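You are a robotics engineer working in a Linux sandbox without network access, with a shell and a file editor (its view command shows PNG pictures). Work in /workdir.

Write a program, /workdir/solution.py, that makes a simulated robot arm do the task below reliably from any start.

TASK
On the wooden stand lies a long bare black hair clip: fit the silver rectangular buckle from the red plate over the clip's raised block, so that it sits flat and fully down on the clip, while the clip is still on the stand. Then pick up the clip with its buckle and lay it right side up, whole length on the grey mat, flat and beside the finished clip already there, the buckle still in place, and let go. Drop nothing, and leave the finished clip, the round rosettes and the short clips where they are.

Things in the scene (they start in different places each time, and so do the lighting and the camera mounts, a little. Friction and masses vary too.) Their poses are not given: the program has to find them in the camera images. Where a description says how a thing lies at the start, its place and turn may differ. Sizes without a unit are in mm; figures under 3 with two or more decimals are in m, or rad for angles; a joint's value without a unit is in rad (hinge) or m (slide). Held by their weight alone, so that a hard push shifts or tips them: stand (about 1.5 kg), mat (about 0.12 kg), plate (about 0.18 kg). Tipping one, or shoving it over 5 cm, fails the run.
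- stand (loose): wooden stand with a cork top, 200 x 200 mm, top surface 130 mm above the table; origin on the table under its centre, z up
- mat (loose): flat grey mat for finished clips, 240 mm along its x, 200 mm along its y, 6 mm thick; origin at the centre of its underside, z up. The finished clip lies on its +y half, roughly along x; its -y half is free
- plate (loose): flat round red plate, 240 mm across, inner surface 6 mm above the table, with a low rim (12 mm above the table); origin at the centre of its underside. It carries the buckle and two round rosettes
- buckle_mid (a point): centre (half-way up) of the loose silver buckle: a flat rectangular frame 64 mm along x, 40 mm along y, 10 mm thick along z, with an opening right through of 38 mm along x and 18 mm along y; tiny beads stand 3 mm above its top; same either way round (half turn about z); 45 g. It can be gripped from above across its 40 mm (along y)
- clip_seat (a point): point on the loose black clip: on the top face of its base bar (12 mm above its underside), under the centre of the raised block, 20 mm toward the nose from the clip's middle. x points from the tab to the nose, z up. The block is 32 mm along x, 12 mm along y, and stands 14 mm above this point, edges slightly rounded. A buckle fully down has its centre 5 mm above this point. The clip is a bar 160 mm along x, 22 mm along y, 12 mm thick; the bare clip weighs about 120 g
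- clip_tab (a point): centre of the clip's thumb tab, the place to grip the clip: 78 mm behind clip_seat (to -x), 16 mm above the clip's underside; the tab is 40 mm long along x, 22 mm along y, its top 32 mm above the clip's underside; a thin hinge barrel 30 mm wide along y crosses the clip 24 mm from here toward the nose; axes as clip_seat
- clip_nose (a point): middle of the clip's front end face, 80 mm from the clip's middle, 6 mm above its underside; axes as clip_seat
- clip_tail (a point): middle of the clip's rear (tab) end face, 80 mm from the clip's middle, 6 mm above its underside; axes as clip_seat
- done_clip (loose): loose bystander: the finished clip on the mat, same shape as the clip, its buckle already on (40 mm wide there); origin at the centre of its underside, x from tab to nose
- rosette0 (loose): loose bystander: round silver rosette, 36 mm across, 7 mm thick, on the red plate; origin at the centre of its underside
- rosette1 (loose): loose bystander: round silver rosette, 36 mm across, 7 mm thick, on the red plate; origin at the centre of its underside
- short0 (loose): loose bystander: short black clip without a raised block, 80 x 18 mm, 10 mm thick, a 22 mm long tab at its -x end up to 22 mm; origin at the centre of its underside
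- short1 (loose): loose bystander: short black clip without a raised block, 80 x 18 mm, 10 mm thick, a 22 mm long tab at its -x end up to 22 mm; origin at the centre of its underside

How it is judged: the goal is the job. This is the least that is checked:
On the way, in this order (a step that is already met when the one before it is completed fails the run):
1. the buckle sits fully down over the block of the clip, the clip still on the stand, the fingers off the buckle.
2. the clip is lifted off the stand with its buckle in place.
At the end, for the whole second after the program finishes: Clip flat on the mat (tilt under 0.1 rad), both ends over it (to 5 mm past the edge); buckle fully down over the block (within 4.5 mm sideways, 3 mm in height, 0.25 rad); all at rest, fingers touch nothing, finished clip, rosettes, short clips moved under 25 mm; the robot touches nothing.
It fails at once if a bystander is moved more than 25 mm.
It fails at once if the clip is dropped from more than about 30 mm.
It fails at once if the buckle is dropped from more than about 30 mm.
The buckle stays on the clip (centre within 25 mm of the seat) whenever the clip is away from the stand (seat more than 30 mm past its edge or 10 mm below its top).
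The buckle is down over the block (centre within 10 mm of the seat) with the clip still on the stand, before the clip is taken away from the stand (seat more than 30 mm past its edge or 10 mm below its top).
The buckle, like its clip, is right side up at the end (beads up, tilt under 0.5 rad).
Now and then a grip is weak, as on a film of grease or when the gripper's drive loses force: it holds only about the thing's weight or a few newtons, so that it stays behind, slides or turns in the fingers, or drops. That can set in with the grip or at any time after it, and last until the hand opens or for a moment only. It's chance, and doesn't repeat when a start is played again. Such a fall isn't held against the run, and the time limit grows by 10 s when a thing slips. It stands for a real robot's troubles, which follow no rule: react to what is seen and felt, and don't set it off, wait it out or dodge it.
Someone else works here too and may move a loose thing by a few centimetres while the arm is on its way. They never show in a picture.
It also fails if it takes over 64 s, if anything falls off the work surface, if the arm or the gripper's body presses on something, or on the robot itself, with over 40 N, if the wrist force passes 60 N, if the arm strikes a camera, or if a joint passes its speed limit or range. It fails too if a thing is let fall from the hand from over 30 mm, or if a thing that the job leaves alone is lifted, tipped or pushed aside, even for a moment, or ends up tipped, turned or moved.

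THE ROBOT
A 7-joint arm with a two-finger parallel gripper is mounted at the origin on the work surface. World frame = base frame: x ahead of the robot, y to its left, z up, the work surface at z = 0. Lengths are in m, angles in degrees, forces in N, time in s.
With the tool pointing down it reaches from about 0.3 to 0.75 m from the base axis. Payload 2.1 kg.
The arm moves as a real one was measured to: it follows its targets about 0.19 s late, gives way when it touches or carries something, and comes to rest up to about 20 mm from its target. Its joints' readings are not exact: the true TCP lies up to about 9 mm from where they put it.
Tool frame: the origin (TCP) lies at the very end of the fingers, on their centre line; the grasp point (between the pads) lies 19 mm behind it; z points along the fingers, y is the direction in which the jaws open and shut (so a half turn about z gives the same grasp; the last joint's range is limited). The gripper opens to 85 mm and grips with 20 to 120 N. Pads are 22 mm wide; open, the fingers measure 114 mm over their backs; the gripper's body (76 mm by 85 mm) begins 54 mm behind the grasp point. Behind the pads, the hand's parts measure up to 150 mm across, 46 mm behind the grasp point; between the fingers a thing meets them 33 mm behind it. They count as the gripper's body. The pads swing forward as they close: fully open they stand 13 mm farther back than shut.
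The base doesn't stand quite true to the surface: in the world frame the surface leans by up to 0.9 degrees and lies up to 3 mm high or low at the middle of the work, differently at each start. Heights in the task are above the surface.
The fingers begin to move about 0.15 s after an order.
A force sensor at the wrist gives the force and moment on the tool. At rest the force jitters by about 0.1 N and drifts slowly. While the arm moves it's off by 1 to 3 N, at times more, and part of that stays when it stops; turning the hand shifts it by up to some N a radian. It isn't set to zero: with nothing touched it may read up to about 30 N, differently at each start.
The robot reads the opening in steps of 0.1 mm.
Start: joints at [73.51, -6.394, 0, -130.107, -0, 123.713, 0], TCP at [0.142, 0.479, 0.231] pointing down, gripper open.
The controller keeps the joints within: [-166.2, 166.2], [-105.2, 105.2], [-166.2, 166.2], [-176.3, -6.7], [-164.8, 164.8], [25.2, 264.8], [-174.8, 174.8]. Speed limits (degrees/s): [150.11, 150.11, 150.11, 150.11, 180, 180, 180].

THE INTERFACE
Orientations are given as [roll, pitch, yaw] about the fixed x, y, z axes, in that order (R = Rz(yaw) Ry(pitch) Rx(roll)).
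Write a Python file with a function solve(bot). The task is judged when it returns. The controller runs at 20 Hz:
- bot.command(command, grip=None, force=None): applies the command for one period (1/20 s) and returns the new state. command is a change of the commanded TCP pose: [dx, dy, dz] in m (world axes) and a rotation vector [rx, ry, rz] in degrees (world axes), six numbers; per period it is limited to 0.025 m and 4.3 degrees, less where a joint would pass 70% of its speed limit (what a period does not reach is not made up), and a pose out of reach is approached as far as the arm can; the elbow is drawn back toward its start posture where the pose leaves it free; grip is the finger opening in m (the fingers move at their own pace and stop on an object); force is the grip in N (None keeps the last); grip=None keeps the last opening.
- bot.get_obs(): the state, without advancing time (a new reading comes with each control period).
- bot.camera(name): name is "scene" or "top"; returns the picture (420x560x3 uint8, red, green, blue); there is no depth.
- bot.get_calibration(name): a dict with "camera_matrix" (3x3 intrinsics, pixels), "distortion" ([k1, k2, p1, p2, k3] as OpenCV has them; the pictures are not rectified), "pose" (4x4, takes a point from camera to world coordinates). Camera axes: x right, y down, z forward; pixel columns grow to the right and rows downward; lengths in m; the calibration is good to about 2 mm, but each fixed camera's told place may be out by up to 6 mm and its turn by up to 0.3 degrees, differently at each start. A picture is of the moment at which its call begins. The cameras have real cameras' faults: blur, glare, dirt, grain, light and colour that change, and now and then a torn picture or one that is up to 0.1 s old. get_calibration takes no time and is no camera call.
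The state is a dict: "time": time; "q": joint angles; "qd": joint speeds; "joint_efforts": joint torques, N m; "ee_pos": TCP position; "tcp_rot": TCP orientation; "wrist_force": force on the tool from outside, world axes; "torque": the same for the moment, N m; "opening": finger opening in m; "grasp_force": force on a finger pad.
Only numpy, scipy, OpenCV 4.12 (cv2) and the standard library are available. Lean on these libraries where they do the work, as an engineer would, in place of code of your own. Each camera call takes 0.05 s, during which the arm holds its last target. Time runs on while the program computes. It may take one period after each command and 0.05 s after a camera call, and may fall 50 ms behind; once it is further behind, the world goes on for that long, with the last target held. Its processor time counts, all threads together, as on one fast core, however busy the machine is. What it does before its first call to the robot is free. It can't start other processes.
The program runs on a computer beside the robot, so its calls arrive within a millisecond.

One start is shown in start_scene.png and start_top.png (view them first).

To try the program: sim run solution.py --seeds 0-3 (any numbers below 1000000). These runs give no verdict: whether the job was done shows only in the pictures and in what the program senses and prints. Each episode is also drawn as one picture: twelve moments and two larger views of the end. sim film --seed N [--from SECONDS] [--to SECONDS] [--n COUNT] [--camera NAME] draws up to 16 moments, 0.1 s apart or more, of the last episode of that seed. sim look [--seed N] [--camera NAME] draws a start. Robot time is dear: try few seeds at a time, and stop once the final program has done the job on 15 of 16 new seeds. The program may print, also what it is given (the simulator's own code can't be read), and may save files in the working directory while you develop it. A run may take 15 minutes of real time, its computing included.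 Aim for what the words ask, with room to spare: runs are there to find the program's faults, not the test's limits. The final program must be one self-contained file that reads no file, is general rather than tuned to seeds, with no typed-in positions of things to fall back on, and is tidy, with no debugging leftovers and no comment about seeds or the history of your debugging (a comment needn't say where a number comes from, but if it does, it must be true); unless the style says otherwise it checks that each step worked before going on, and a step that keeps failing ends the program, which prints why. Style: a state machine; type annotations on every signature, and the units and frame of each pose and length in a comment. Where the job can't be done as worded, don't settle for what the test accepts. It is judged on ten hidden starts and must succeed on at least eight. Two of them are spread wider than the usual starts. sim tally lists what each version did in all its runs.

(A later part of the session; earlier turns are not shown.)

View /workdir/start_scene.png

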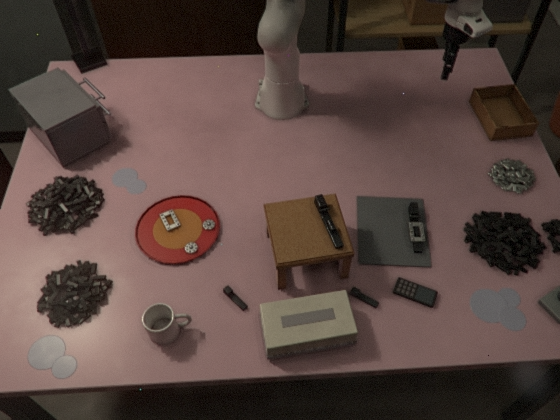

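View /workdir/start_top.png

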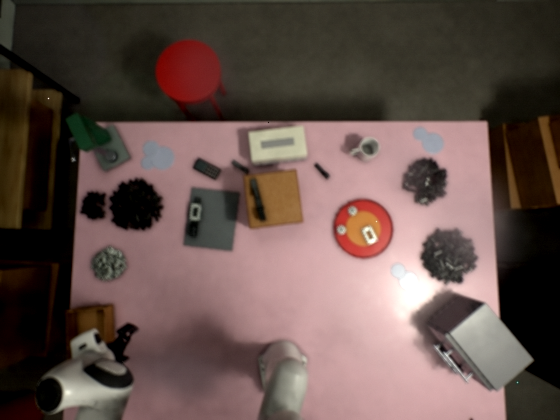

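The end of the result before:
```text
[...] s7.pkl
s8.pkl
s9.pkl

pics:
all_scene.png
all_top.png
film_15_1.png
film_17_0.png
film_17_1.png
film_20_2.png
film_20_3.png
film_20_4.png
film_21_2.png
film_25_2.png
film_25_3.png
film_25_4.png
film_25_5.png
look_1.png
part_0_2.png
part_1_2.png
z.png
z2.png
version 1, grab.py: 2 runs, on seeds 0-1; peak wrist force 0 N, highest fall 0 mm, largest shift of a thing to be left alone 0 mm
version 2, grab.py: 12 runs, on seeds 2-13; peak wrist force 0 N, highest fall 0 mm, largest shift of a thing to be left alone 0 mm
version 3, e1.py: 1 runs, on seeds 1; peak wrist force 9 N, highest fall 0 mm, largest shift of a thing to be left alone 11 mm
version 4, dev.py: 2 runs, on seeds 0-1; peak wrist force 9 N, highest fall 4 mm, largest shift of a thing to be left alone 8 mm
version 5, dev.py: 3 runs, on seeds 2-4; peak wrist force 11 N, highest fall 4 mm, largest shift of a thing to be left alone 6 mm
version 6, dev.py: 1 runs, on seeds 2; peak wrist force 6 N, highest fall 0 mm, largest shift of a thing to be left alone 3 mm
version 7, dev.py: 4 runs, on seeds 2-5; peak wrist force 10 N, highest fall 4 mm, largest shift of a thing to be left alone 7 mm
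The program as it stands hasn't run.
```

```bash
cd /workdir && sed -n 322,620p solution.py
```

```bash
cd /workdir && sed -n 620,912p solution.py
```

View /workdir/pics/film_25_5.png

```text
    def snap(self, feature: Array, model: Model, pose: Array, hidden: Sequence[Model]) -> Array:
        """The coarse pose near `pose` of a model that shows in the feature; `hidden` moves along."""
        models = [placed(model, pose)]
        window = Window(self.camera, models, 3)
        visible = ~window.mask(hidden)
        on = window.mask(models) & visible
        return self.slide(feature, window, on, grow(on, 2) & ~on & visible, pose, 0.025)[0]

    def covered(self, models: Sequence[Model]) -> Array:
        """The pixels of the whole picture that the models may hide."""
        mask = np.zeros(self.red.shape, bool)
        if models:
            window = Window(self.camera, models, 3)
            mask[window.area] = grow(window.mask(models), 2)
        return mask

    def fit(self, colours: Array, build: Callable[[Array], list[Model]], start: Array,
            free: Sequence[int], hidden: Sequence[Model] = (),
            behind: Sequence[Model] = ()) -> tuple[Array, float]:
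        """Refine the `free` coordinates of a pose until its models, drawn, look like the picture.

        The tops and sides of each model take the colours that suit best, and the ground is filled
        in from around them. Returns the pose and the share of the contrast that it explains.
        """
        window = Window(self.camera, build(start), 9)
        seen = np.atleast_3d(colours[window.area])
        blind = grow(window.mask(hidden), 1)
        steps = np.diag([0.001, 0.001, 0.001, 0.03, 0.03, 0.02])[list(free)]  # m and rad
        middle = np.full(len(free), 5.0)  # sets the solver's first stride to a few steps

        def spread(values: Array) -> Array:
            return np.atleast_3d(cv2.GaussianBlur(values, (0, 0), 2.0)
                                 + 1e-3 * cv2.GaussianBlur(values, (0, 0), 8.0))

        def residual(trial: Array) -> Array:
            models = [*behind, *build(pose + (trial - middle) @ steps)]
            labels = window.labels(models)
            cover = np.stack([cv2.GaussianBlur(window.coverage(labels, k + 1), (5, 5), 0.7)[band]
                              for k in range(2 * len(models))], axis=1) / 255
            rest = contrast + cover.sum(1, keepdims=True) * ground
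            return (rest - cover @ np.linalg.lstsq(cover, rest, rcond=1e-3)[0]).ravel()

        def jacobian(trial: Array) -> Array:
            return np.stack([residual(trial + step) - residual(trial - step)
                             for step in np.eye(len(free))], axis=1) / 2

        pose = start
        for _ in range(2):
            shape = window.mask(build(pose))
            if (shape & ~blind).sum() < 20:
                return start, 0.0
            band = grow(shape, 4) & ~blind
            bare = (~grow(shape | window.mask(behind) | blind, 2)).astype(np.float32)
            ground = (spread(seen * bare[..., None]) / (spread(bare) + 1e-12))[band]
            contrast = seen[band] - ground
            best = least_squares(residual, middle, jacobian, loss="soft_l1", f_scale=10,
                                 max_nfev=5, xtol=0.01)
            pose = pose + (best.x - middle) @ steps
        return pose, float(1 - np.mean(best.fun**2) / np.mean(contrast**2))

    def tone(self, model: Model, hidden: Sequence[Model]) -> tuple[float, float]:
        """The picture where the model lies: lightness and redness, or ones if it is hidden.

        Lightness is relative to the surroundings, redness to the table.
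        """
        window = Window(self.camera, [model], 6)
        shape, visible = window.mask([model]), ~grow(window.mask(hidden), 1)
        inside, around = shape & visible, grow(shape, 6) & ~grow(shape, 2) & visible
        if inside.sum() < 0.6 * shape.sum() or not around.any():
            return 1.0, 1.0
        total, redness = self.total[window.area], (self.red - self.green) / self.total
        table = self.camera.plan_view(redness, WORK_CENTRE - WORK_SPAN, 0.0, 2 * WORK_SPAN, 0.02)
        # Blur mixes the ground's colour into the edges, so the greyest quarter speaks for it.
        return (float(np.median(total[inside]) / np.percentile(total[around], 65)),
                float(np.percentile(redness[window.area][inside], 25) / np.median(table)))

    def find_plate(self, hidden: Sequence[Model] = ()) -> Array:
        redness = np.clip((self.red - self.green) / (self.total + 60), 0, 0.3)
        pose, contrast = self.match(redness, ring_shape(0.070, 0.120, 0.020), 0.14, PLATE_TOP,
                                    WORK_CENTRE, WORK_SPAN, 0.005, hidden=hidden)
        if contrast < 0.04:
            raise Failure("the red plate is not to be seen")
        return pose

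    def find_stand(self, hidden: Sequence[Model] = ()) -> Array:
        """The pose of the stand's top."""
        yellowness = np.clip(cv2.blur((self.green - self.blue) / self.total, (3, 3)), 0, 0.09)
        pose, contrast = self.match(yellowness, slab_shape(*STAND_SIZE, 0.018), 0.168, STAND_TOP,
                                    WORK_CENTRE, WORK_SPAN, 0.006, angles(0, 45, 6), hidden)
        if contrast < 0.015:
            raise Failure("the stand is not to be seen")
        return pose

    def find_mat(self, near: Array | None = None, hidden: Sequence[Model] = ()) -> Array:
        """The pose of the mat's top, either way round; `near` is where it was last seen."""
        total = cv2.blur(self.total, (3, 3))
        redness = cv2.blur(self.red - self.green, (3, 3)) / total
        coarse = cv2.resize(cv2.merge([1000 * redness, total / 3, total / 3]), None, fx=0.125,
                            fy=0.125, interpolation=cv2.INTER_AREA)
        table = cv2.resize(cv2.medianBlur(np.clip(coarse, 0, 255).astype(np.uint8), 19),
                           self.camera.SIZE).astype(np.float32)
        lightness = total / (3 * table[..., 1] + 1)
        grey = (np.clip((table[..., 0] / 1000 - redness) / 0.04, 0, 1)
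                * np.clip((lightness - 0.25) / 0.15, 0, 1) * np.clip((1.35 - lightness) / 0.3, 0, 1))
        shape = slab_shape(*MAT_SIZE, 0.015)
        if near is None:
            near, _ = self.match(grey, shape, 0.18, MAT_TOP, WORK_CENTRE, WORK_SPAN, 0.008,
                                 angles(0, 90, 7.5), hidden)
        pose, contrast = self.match(grey, shape, 0.18, MAT_TOP, near, 0.08, 0.004,
                                    angles(near[YAW], 16, 2), hidden)
        if contrast < 0.2:
            raise Failure("the grey mat is not to be seen")
        return pose

    def find_buckle(self, surface: Array, span: Array | float,
                    hidden: Sequence[Model] = ()) -> tuple[Array, float]:
        """The buckle lying within `span` m of the point `surface`, and the quality of the fit."""
        top, _ = self.match(self.silver, buckle_shape, 0.046, surface[Z] + 0.010, surface, span,
                            0.002, angles(0, 90, 7.5), hidden)
        pose, quality = self.fit(self.buckle_colours, lambda p: [placed(BUCKLE, p)],
                                 raised(top, -0.010), (X, Y, YAW), hidden)
        lightness, redness = self.tone(placed(BUCKLE, pose), hidden)
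        return pose, quality if lightness > 0.3 and redness < 0.9 else 0.0

    def find_rosettes(self, plate: Array, buckle: Array) -> list[Array]:
        """The centres of the two rosettes' tops."""
        feature, found = self.blue.copy(), []
        known = compose(buckle, make_pose((0, 0, 0.010)))
        cover = placed([outline(-36, 36, -24, 24, 0)], known)[0]
        for _ in range(2):
            cv2.fillConvexPoly(feature, self.camera.project(cover).astype(np.int32), 30)
            top, _ = self.match(feature, ring_shape(0, ROSETTE_RADIUS, 0.007), 0.026,
                                PLATE_TOP + 0.007, plate, 0.095, 0.002)
            cover = outline(-22, 22, -22, 22, 0) + top[:3]
            found.append(top[:3])
        return found

    def snap_clip(self, blackness: Array, pose: Array, buckled: bool, span: float,
                  hidden: Sequence[Model] = ()) -> tuple[Array, float]:
        """The clip's coarse pose within `span` m of `pose`, and a score; `hidden` moves along."""
        models = clip_models(pose, buckled)
        window = Window(self.camera, models, 4)
        labels, visible = window.labels(models), ~window.mask(hidden)
        whole = window.coverage(labels, 0) < 128
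        buckle = cv2.add(window.coverage(labels, 3), window.coverage(labels, 4)) > 127
        black = whole & ~buckle
        return self.slide(blackness, window, black & visible, grow(whole, 3) & ~black & visible,
                          pose, span)

    def find_clip(self, surface: Array, span: float, buckled: bool,
                  hidden: Sequence[Model] = ()) -> tuple[Array, float]:
        """The clip, buckled or bare, within `span` m of the point `surface`, and the fit's quality."""
        on_cork = surface[Z] > STAND_TOP / 2  # there hue tells more than darkness: black can glint
        if buckled:
            top, _ = self.match(self.silver, buckle_shape, 0.046, surface[Z] + SEAT[Z] + 0.010,
                                surface, span + SEAT[X], 0.002, angles(0, 90, 7.5), hidden)
        else:
            black = self.blue - self.red - 0.3 * self.green if on_cork else -np.log(self.total)
            top, _ = self.match(black, slab_shape(0.165, 0.026, 0.010), 0.096, surface[Z] + 0.018,
                                surface, span, 0.003, angles(0, 90, 5), hidden)
        to_origin = make_pose((-SEAT[X] if buckled else 0.0, 0.0, surface[Z] - top[Z]))
        starts = [compose(make_pose(top, top[YAW] + turn), to_origin) for turn in (0.0, np.pi)]
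        pose, quality = max((self.fit_clip(start, buckled, hidden) for start in starts),
                            key=lambda result: result[1])
        for end in (box(-78, -38, -9, 9, 12, 30), box(56, 78, -9, 9, 4, 12)):
            lightness, redness = self.tone(placed([end[None]], pose), hidden)
            if lightness > (0.85 if buckled else 0.55) and not (on_cork and redness < 0.5):
                return pose, 0.0
        return pose, quality

    def fit_clip(self, start: Array, buckled: bool, hidden: Sequence[Model]) -> tuple[Array, float]:
        """The pose of the clip lying flat near `start`, and the quality of the fit."""
        return self.fit(self.clip_colours, lambda pose: clip_models(pose, buckled), start,
                        (X, Y, YAW), hidden)


# --------------------------------------------------------------------------------------- arm

class Arm:
    """Moves the hand frame. Poses are in the arm frame.

    Friction leaves the arm some millimetres off its target, to the side it came from. All fine
    work is therefore done on a steady way down, during which the error in the readings is summed
    into a trim that is added to the target.
    """

    PERIOD = 0.05  # s
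    SPEED, TURN_RATE, ACCELERATION = 0.42, 1.3, 1.5  # peak m/s, rad/s, m/s^2
    CONTACT = 2.5  # N
    PAD_STIFFNESS = 62e3  # N of grip per m of opening
    TRIM_GAIN = 0.16  # per period
    TRIM_INPUT = np.array([0.003, 0.003, 0.0, 0.01, 0.01, 0.01])  # largest error counted, m and rad

    def __init__(self, bot: Any) -> None:
        self.bot = bot
        self.state = bot.get_obs()
        self.target = self.pose
        self.sent = self.pose
        self.trim = np.zeros(6)
        self.grip, self.grip_force = self.opening, 40.0  # m, N

    @property
    def pose(self) -> Array:
        roll, pitch, yaw = np.radians(self.state["tcp_rot"])
        return np.r_[self.state["ee_pos"], wrap(roll - np.pi, 2 * np.pi), pitch, yaw]

    @property
    def opening(self) -> float:
        return float(self.state["opening"])

    @property
    def lift(self) -> float:
        """The upward force on the hand, with the sensor's unknown offset, N."""
        return float(self.state["wrist_force"][Z])

    def step(self, target: Array) -> None:
        """Command one period, staying inside the controller's limits per period."""
        self.target = target.copy()
        change = target + self.trim - self.sent
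        change /= max(1.0, np.linalg.norm(change[:3]) / 0.024, np.linalg.norm(change[3:]) / 0.072)
        turn = (rotation(self.sent + change) * rotation(self.sent).inv()).as_rotvec(degrees=True)
        self.sent = self.sent + change
        self.state = self.bot.command([*change[:3], *turn], grip=self.grip, force=self.grip_force)

    def hold(self, duration: float) -> None:
        for _ in range(round(duration / self.PERIOD)):
            self.step(self.target)

    def move(self, waypoints: Sequence[Array], proceed: Callable[[], bool]) -> bool:
        """Go by the waypoints with the corners rounded; False if `proceed` broke it off."""
        origin, legs, end, last = self.target, [], 0.0, 0.0
        for leg in np.diff([origin, *waypoints], axis=0):
            length = np.linalg.norm(leg[:3])
            duration = max(1.5 * length / self.SPEED, np.sqrt(6 * length / self.ACCELERATION),
                           1.5 * np.linalg.norm(leg[3:]) / self.TURN_RATE, self.PERIOD)
            start = end - 0.3 * min(duration, last)
            legs.append((leg, start, duration))
            end, last = start + duration, duration
        for time in np.arange(1, np.ceil(end / self.PERIOD) + 1) * self.PERIOD:
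            target = origin.copy()
            for leg, start, duration in legs:
                share = np.clip((time - start) / duration, 0, 1)
                target += leg * share**2 * (3 - 2 * share)
            self.step(target)
            if not proceed():
                return False
        return True

    def settle(self) -> None:
        """Wait, a second at most, until the hand is still."""
        self.hold(0.15)
        for _ in range(17):
            before = self.pose[:3]
            self.hold(self.PERIOD)
            if np.linalg.norm(self.pose[:3] - before) < 0.0005:
                return

    def descend(self, floor: float, speed: float, gate: float | None = None,
                contact: float = CONTACT) -> bool:
        """Go down at `speed` m/s until `contact` N are felt (True) or the TCP is at `floor`.

        Just above the height `gate` the hand only creeps until it is right under its target.
        """
        forces, top = deque([self.lift], maxlen=30), self.pose[Z]
        self.target[Z] = min(self.target[Z], top)
        while self.pose[Z] > floor and self.target[Z] > floor - 0.02:
            top = max(top, self.pose[Z])
            if self.pose[Z] < top - 0.002:
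                error = np.clip(self.target - self.pose, -self.TRIM_INPUT, self.TRIM_INPUT)
                self.trim = np.clip(self.trim + self.TRIM_GAIN * error,
                                    -8 * self.TRIM_INPUT, 8 * self.TRIM_INPUT)
            creep = (gate is not None and 0 < self.pose[Z] - gate < 0.007
                     and distance(self.pose, self.target) > 0.001)
            self.step(raised(self.target, -(0.003 if creep else speed) * self.PERIOD))
            unloaded = np.median(forces)
            if self.lift - unloaded > contact:
                self.hold(0.1)
                if self.lift - unloaded > 0.6 * contact:
                    self.step(raised(self.target, self.pose[Z] - self.target[Z]))
                    return True
            forces.append(self.lift)
        return False

    def set_grip(self, opening: float, force: float) -> None:
        """Move the fingers, and wait until they have stopped."""
        self.grip, self.grip_force = opening, force
        self.hold(0.25)
        for _ in range(30):
            before = self.opening
            self.hold(self.PERIOD)
            if abs(self.opening - before) < 0.0003:
                return

    def loosen(self, force: float) -> None:
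        """Ease the grip to about `force` N. The drive locks itself, so it has to back off."""
        self.grip, self.grip_force = self.opening, force
        for _ in range(8):
            excess = self.state["grasp_force"] - force
            if excess < 0.8 * force:
```

```text
            if excess < 0.8 * force:
                return
            self.grip += excess / self.PAD_STIFFNESS
            self.hold(0.3)

    def frames(self) -> list[Array]:
        """Three frames of the scene camera."""
        frames = [self.bot.camera("scene") for _ in range(3)]
        self.state = self.bot.get_obs()
        return frames


# --------------------------------------------------------------------------------------- job

class State(Enum):
    SURVEY = auto()
    PICK_BUCKLE = auto()
    VIEW_CLIP = auto()
    INSPECT_BUCKLE = auto()
    TOUCH_BLOCK = auto()
    FIT_BUCKLE = auto()
    APPROACH_TAB = auto()
    PICK_CLIP = auto()
    CARRY_CLIP = auto()
    LAY_CLIP = auto()
    REASSESS = auto()
    DONE = auto()


class Job:
    """The state machine: each state does one step, checks it, and names the next state.

    Poses are in the seen frame unless a comment says otherwise.
    """

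    # Aims of successive tries at fitting the buckle, along and across the clip, m. The opening
    # leaves 3 mm all round the block, so each try covers a square of 6 mm.
    AIMS = np.array([(0, 0), (-2.5, -2.5), (-2.5, 2.5), (2.5, -2.5), (2.5, 2.5),
                     (0, 0), (-5, 0), (5, 0), (0, -5), (0, 5)]) / 1000
    FRESH_LOOK_AFTER = 5  # tries
    MAX_TRIES = {State.FIT_BUCKLE: len(AIMS), State.REASSESS: 6}
    DEFAULT_TRIES = 5
    # Shares of the contrast that a model must explain: where it is expected, and anywhere.
    FAIR_FIT, GOOD_FIT = 0.55, 0.72
    FEELING_SPEED = 0.016  # m/s
    LEVEL = 0.09  # rad: the most that a held clip may droop and count as level

    def __init__(self, bot: Any) -> None:
        self.camera = Camera(bot.get_calibration("scene"))
        self.arm = Arm(bot)
        self.tries: Counter[State] = Counter()
        self.shift = np.zeros(6)  # a pose in the seen frame less the same pose in the arm frame
        self.felt = np.zeros(6)  # where the shift's z was last measured
        self.held = np.zeros(6)  # pose of the thing in the fingers, hand frame
        self.finished = np.zeros(6)  # pose of the finished clip, frame of the mat
        self.stand, self.mat, self.buckle, self.clip = np.zeros((4, 6))
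        self.rosettes: list[Array] = []
        self.clip_view: tuple[Picture, Array] | None = None  # last clear view, and its pose there
        self.buckled = False  # whether the buckle is on the clip
        self.droop = 0.0  # how far the held clip hangs nose down, rad

    def run(self) -> None:
        state = State.SURVEY
        while state is not State.DONE:
            self.tries[state] += 1
            if self.tries[state] > self.MAX_TRIES.get(state, self.DEFAULT_TRIES):
                raise Failure(f"step {state.name} keeps failing")
            state = getattr(self, state.name.lower())()

    def report(self, trouble: str) -> None:
        print(f"{self.arm.state['time']:.1f} s: {trouble}")

    def recover(self, trouble: str, state: State) -> State:
        """Say what went wrong, and pass on the state that deals with it."""
        self.report(trouble)
        return state

    # ---- moving

    @property
    def hand(self) -> Array:
        return self.arm.pose + self.shift

    @property
    def aim(self) -> Array:
        """The hand's target."""
        return self.arm.target + self.shift

    def holds(self, width: float) -> bool:
        return abs(self.arm.opening - width) < 0.009

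    def go(self, *goals: Array, carrying: float | None = None) -> bool:
        """Move the hand; False if it has lost the thing, `carrying` m wide, that it held."""
        return self.arm.move([goal - self.shift for goal in goals],
                             lambda: carrying is None or self.holds(carrying))

    def travel(self, goal: Array, carrying: float | None = None,
               height: float = TRAVEL_HEIGHT) -> bool:
        """Take the hand up to `height` m, across, and down to `goal`."""
        up, across = (raised(pose, max(height - pose[Z], 0.0)) for pose in (self.aim, goal))
        return self.go(up, across, goal, carrying=carrying)

    def feel(self, height: float) -> bool:
        """Lower the hand to a touch that is expected with the TCP at `height` m."""
        return self.arm.descend(height - 0.022 - self.shift[Z], self.FEELING_SPEED)

    def note_height(self, height: float, place: Array) -> None:
        """A touch at `place` shows the TCP to be at `height` m: move the shift along the sight."""
        true = self.camera.point_at(self.camera.project(self.hand[:3]), height)
        self.shift += make_pose(true - self.hand[:3])
        self.felt = place

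    def feel_surface(self, place: Array) -> bool:
        """Touch the open fingertips on the surface under `place`, to learn its height."""
        height = place[Z] - pad_setback(self.arm.opening)
        touched = self.feel(height)
        if touched:
            self.note_height(height, place)
        return touched

    def set_down_clip(self, place: Array, droop: float) -> bool:
        """Lay the held clip, which hangs nose down by `droop` rad, at `place` and let go.

        After the first touch the grip is eased, so that the clip turns flat as the hand goes on.
        """
        def with_nose_resting(angle: float) -> Array:
            nose = np.array([CLIP_LENGTH / 2, 0.0, 0.0]) - PIVOT
            swing = nose - Rotation.from_euler("y", angle).apply(nose)
            return self.hand_for(place) + make_pose(rotation(place).apply(swing))

        first = with_nose_resting(max(droop, 0.0))
        self.go(raised(first, 0.018))
        self.feel(first[Z])
        self.arm.loosen(12.0)
        for angle in np.arange(droop - 0.2, 0.12, -0.2):
            self.go(with_nose_resting(angle))
        floor = self.hand_for(place)[Z] - 0.022 - self.shift[Z]  # arm frame
        touched = self.arm.descend(floor, 0.02, contact=4.0)
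        if touched:
            self.arm.set_grip(0.045, 40.0)
            self.clip = place
        else:
            self.arm.set_grip(0.0, 100.0)
        return touched

    # ---- places

    def hand_for(self, pose: Array) -> Array:
        """The pose of the hand that puts the held thing at `pose`."""
        return compose(pose, inverse(self.held))

    def vantage(self) -> Array:
        """A pose of the hand above and behind the clip, from which it hides none of it."""
        view = self.camera.position[:2] - self.clip[:2]
        place = self.clip[:2] - 0.05 * view / np.linalg.norm(view)
        return make_pose((*place, self.clip[Z] + 0.135), self.seat()[YAW])

    def clear_side(self, across: float, above: float) -> float:
        """The side of the seat (+1 or -1) where a buckle is seen against the most bare cork.

        `across` and `above` are the buckle's offsets from the seat, m.
        """
        def room(side: float) -> float:
            pixel = self.camera.project(self.seat(0.010, side * across, above)[:3])
            backdrop = make_pose(self.camera.point_at(pixel, STAND_TOP))
            to_edge = STAND_SIZE / 2 - np.abs(compose(inverse(self.stand), backdrop)[:2])
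            return min(*to_edge, abs(compose(inverse(self.clip), backdrop)[Y]) - TAB_WIDTH / 2)
        return max((-1.0, 1.0), key=room)

    def seat(self, along: float = 0.0, across: float = 0.0, above: float = 0.0) -> Array:
        """The pose of a seated buckle, turned as the hand takes it, plus offsets (clip frame, m)."""
        place = compose(self.clip, make_pose(SEAT + (along, across, above)))
        return make_pose(place, wrap(self.clip[YAW], np.pi))

    def tab(self) -> Array:
        """The pose of the hand that grips the clip."""
        return make_pose(compose(self.clip, make_pose(TAB_GRIP)), wrap(self.clip[YAW], np.pi))

    def resting_place(self) -> Array:
        """Where the held clip goes: beside the finished one, or back on the stand if it is bare."""
        heading = self.held[YAW]  # 0 or half a turn, whichever way the hand has it
        if not self.buckled:
            return make_pose(self.stand, heading)
        side = -np.sign(self.finished[Y])
        for across in np.arange(0.040, 0.0, -0.005):  # m from the mat's middle
            place = make_pose(compose(self.mat, make_pose((0, side * across, 0))),
                              wrap(self.mat[YAW], np.pi) + heading)
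            grip = compose(inverse(self.stand), self.hand_for(place))
            room = np.linalg.norm(np.maximum(np.abs(grip[:2]) - STAND_SIZE / 2, 0))
            if room > 0.095 or across + abs(self.finished[Y]) < 0.075:
                break
        return place

    def clip_is_on_mat(self) -> bool:
        """Whether both its ends are well inside the mat's edges."""
        on_mat = compose(inverse(self.mat), self.clip)
        ends = [compose(on_mat, make_pose((x * CLIP_LENGTH / 2, 0, 0))) for x in (-1, 1)]
        return all(np.all(np.abs(end[:2]) < MAT_SIZE / 2 - 0.005) for end in ends)

    def buckle_opening(self) -> float:
        """The opening (m) that leaves as much room to the rosettes as to the buckle."""
        opening = 0.068
        for rosette in self.rosettes:
            x, y = np.abs(compose(inverse(self.buckle), make_pose(rosette))[:2])
            if x < ROSETTE_RADIUS + 0.028:
                opening = min(opening, BUCKLE_WIDTH / 2 + y - ROSETTE_RADIUS - FINGER_THICKNESS)
        return max(opening, 0.050)

    # ---- seeing

    def look(self) -> Picture:
        return Picture(self.camera, self.camera.develop(*self.arm.frames()))

    def hand_in_view(self) -> list[Model]:
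        """The finger farther from the camera, the nearer one, and the rest of the hand."""
        plus, minus, body = (placed(m, self.hand) for m in hand_models(self.arm.opening))
        plus_is_near = rotation(self.hand).inv().apply(self.camera.position - self.hand[:3])[Y] > 0
        return [minus, plus, body] if plus_is_near else [plus, minus, body]

    def hand_with(self, thing: Model) -> list[Model]:
        """The hand and the thing that it holds."""
        return [*self.hand_in_view(), placed(thing, compose(self.hand, self.held))]

    def register_fingers(self, picture: Picture) -> bool:
        """Correct the shift by where the dark, empty fingers are seen; False if they aren't."""
        plus, minus, body = hand_models(self.arm.opening)
        start = picture.snap(-picture.red, plus + minus, self.hand, [placed(body, self.hand)])
        seen, quality = picture.fit(picture.red, lambda pose: [placed(plus + minus, pose)], start,
                                    (X, Y), [placed(body, start)])
        if quality > self.FAIR_FIT:
            self.shift += seen - self.hand
        return quality > self.FAIR_FIT

    def register_buckle(self, picture: Picture, check_turn: bool = False) -> bool:
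        """Correct the shift by where the held buckle is seen; False if it isn't.

        With `check_turn`, which needs all of the buckle in view, a turn in the fingers is noted.
        """
        before = self.shift.copy()
        guess = compose(self.hand, self.held)
        expected = picture.snap(picture.buckle_likeness, BUCKLE, guess, self.hand_in_view()[1:])
        self.shift += expected - guess
        far, near, body = self.hand_in_view()
        seen, quality = picture.fit(picture.buckle_colours, lambda pose: [placed(BUCKLE, pose)],
                                    expected, (X, Y, PITCH) if check_turn else (X, Y),
                                    [near, body], [placed(CLIP, self.clip), far])
        if quality < self.GOOD_FIT:
            self.shift = before
            return False
        if abs(seen[PITCH] - expected[PITCH]) > 0.2:
            self.held[PITCH] += seen[PITCH] - expected[PITCH]
        self.shift[:2] += seen[:2] - expected[:2]
        return True

    def follow_clip(self, picture: Picture) -> bool:
        """Follow a small move of the partly hidden clip; False if it has moved far.

        The same parts of it are fitted here and in its last clear view, so the bias cancels.
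        """
        clear, there = self.clip_view
        hidden = self.hand_with(BUCKLE)
        (now, quality), (then, before) = (
            view.fit(view.clip_colours, lambda pose: [placed(CLIP, pose)], there, (X, Y), hidden)
            for view in (picture, clear))
        if quality < before - 0.15 or distance(now, then) > 0.005:
            return False
        self.clip = there + (now - then if distance(now, then) > 0.002 else 0.0)
        return True

    def buckle_is_seated(self, picture: Picture) -> bool:
        """Whether the buckle, sought on its own against the cork, is found on the clip's seat."""
        hidden = self.hand_in_view()
        start = picture.snap(picture.buckle_likeness, BUCKLE, self.seat(), hidden)
        seen, quality = picture.fit(picture.buckle_colours, lambda pose: [placed(BUCKLE, pose)],
                                    start, (X, Y, YAW), hidden, [placed(CLIP, self.clip)])
        return quality > self.FAIR_FIT and distance(seen, self.seat()) < 0.007

    def inspect_held_clip(self, picture: Picture) -> float:
        """How far (rad) the held clip hangs nose down; notes where it is and if it is buckled."""
        pivot, hidden = make_pose(PIVOT), self.hand_in_view()
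        expected = compose(compose(self.hand, self.held), pivot)
        blackness = -np.log(picture.total)

        def attempt(droop: float, buckled: bool, span: float) -> tuple[float, Array, bool]:
            start = compose(make_pose(expected, expected[YAW], droop), inverse(pivot))
            start, _ = picture.snap_clip(blackness, start, buckled, span, hidden)
            seen, quality = picture.fit(
                picture.clip_colours, lambda p: clip_models(compose(p, inverse(pivot)), buckled),
                compose(start, pivot), (X, Y, PITCH), hidden)
            return quality, seen, buckled

        fits = [attempt(0.0, self.buckled, 0.0), attempt(0.0, self.buckled, 0.016)]
        if max(quality for quality, _, _ in fits) < self.GOOD_FIT + 0.08:
```

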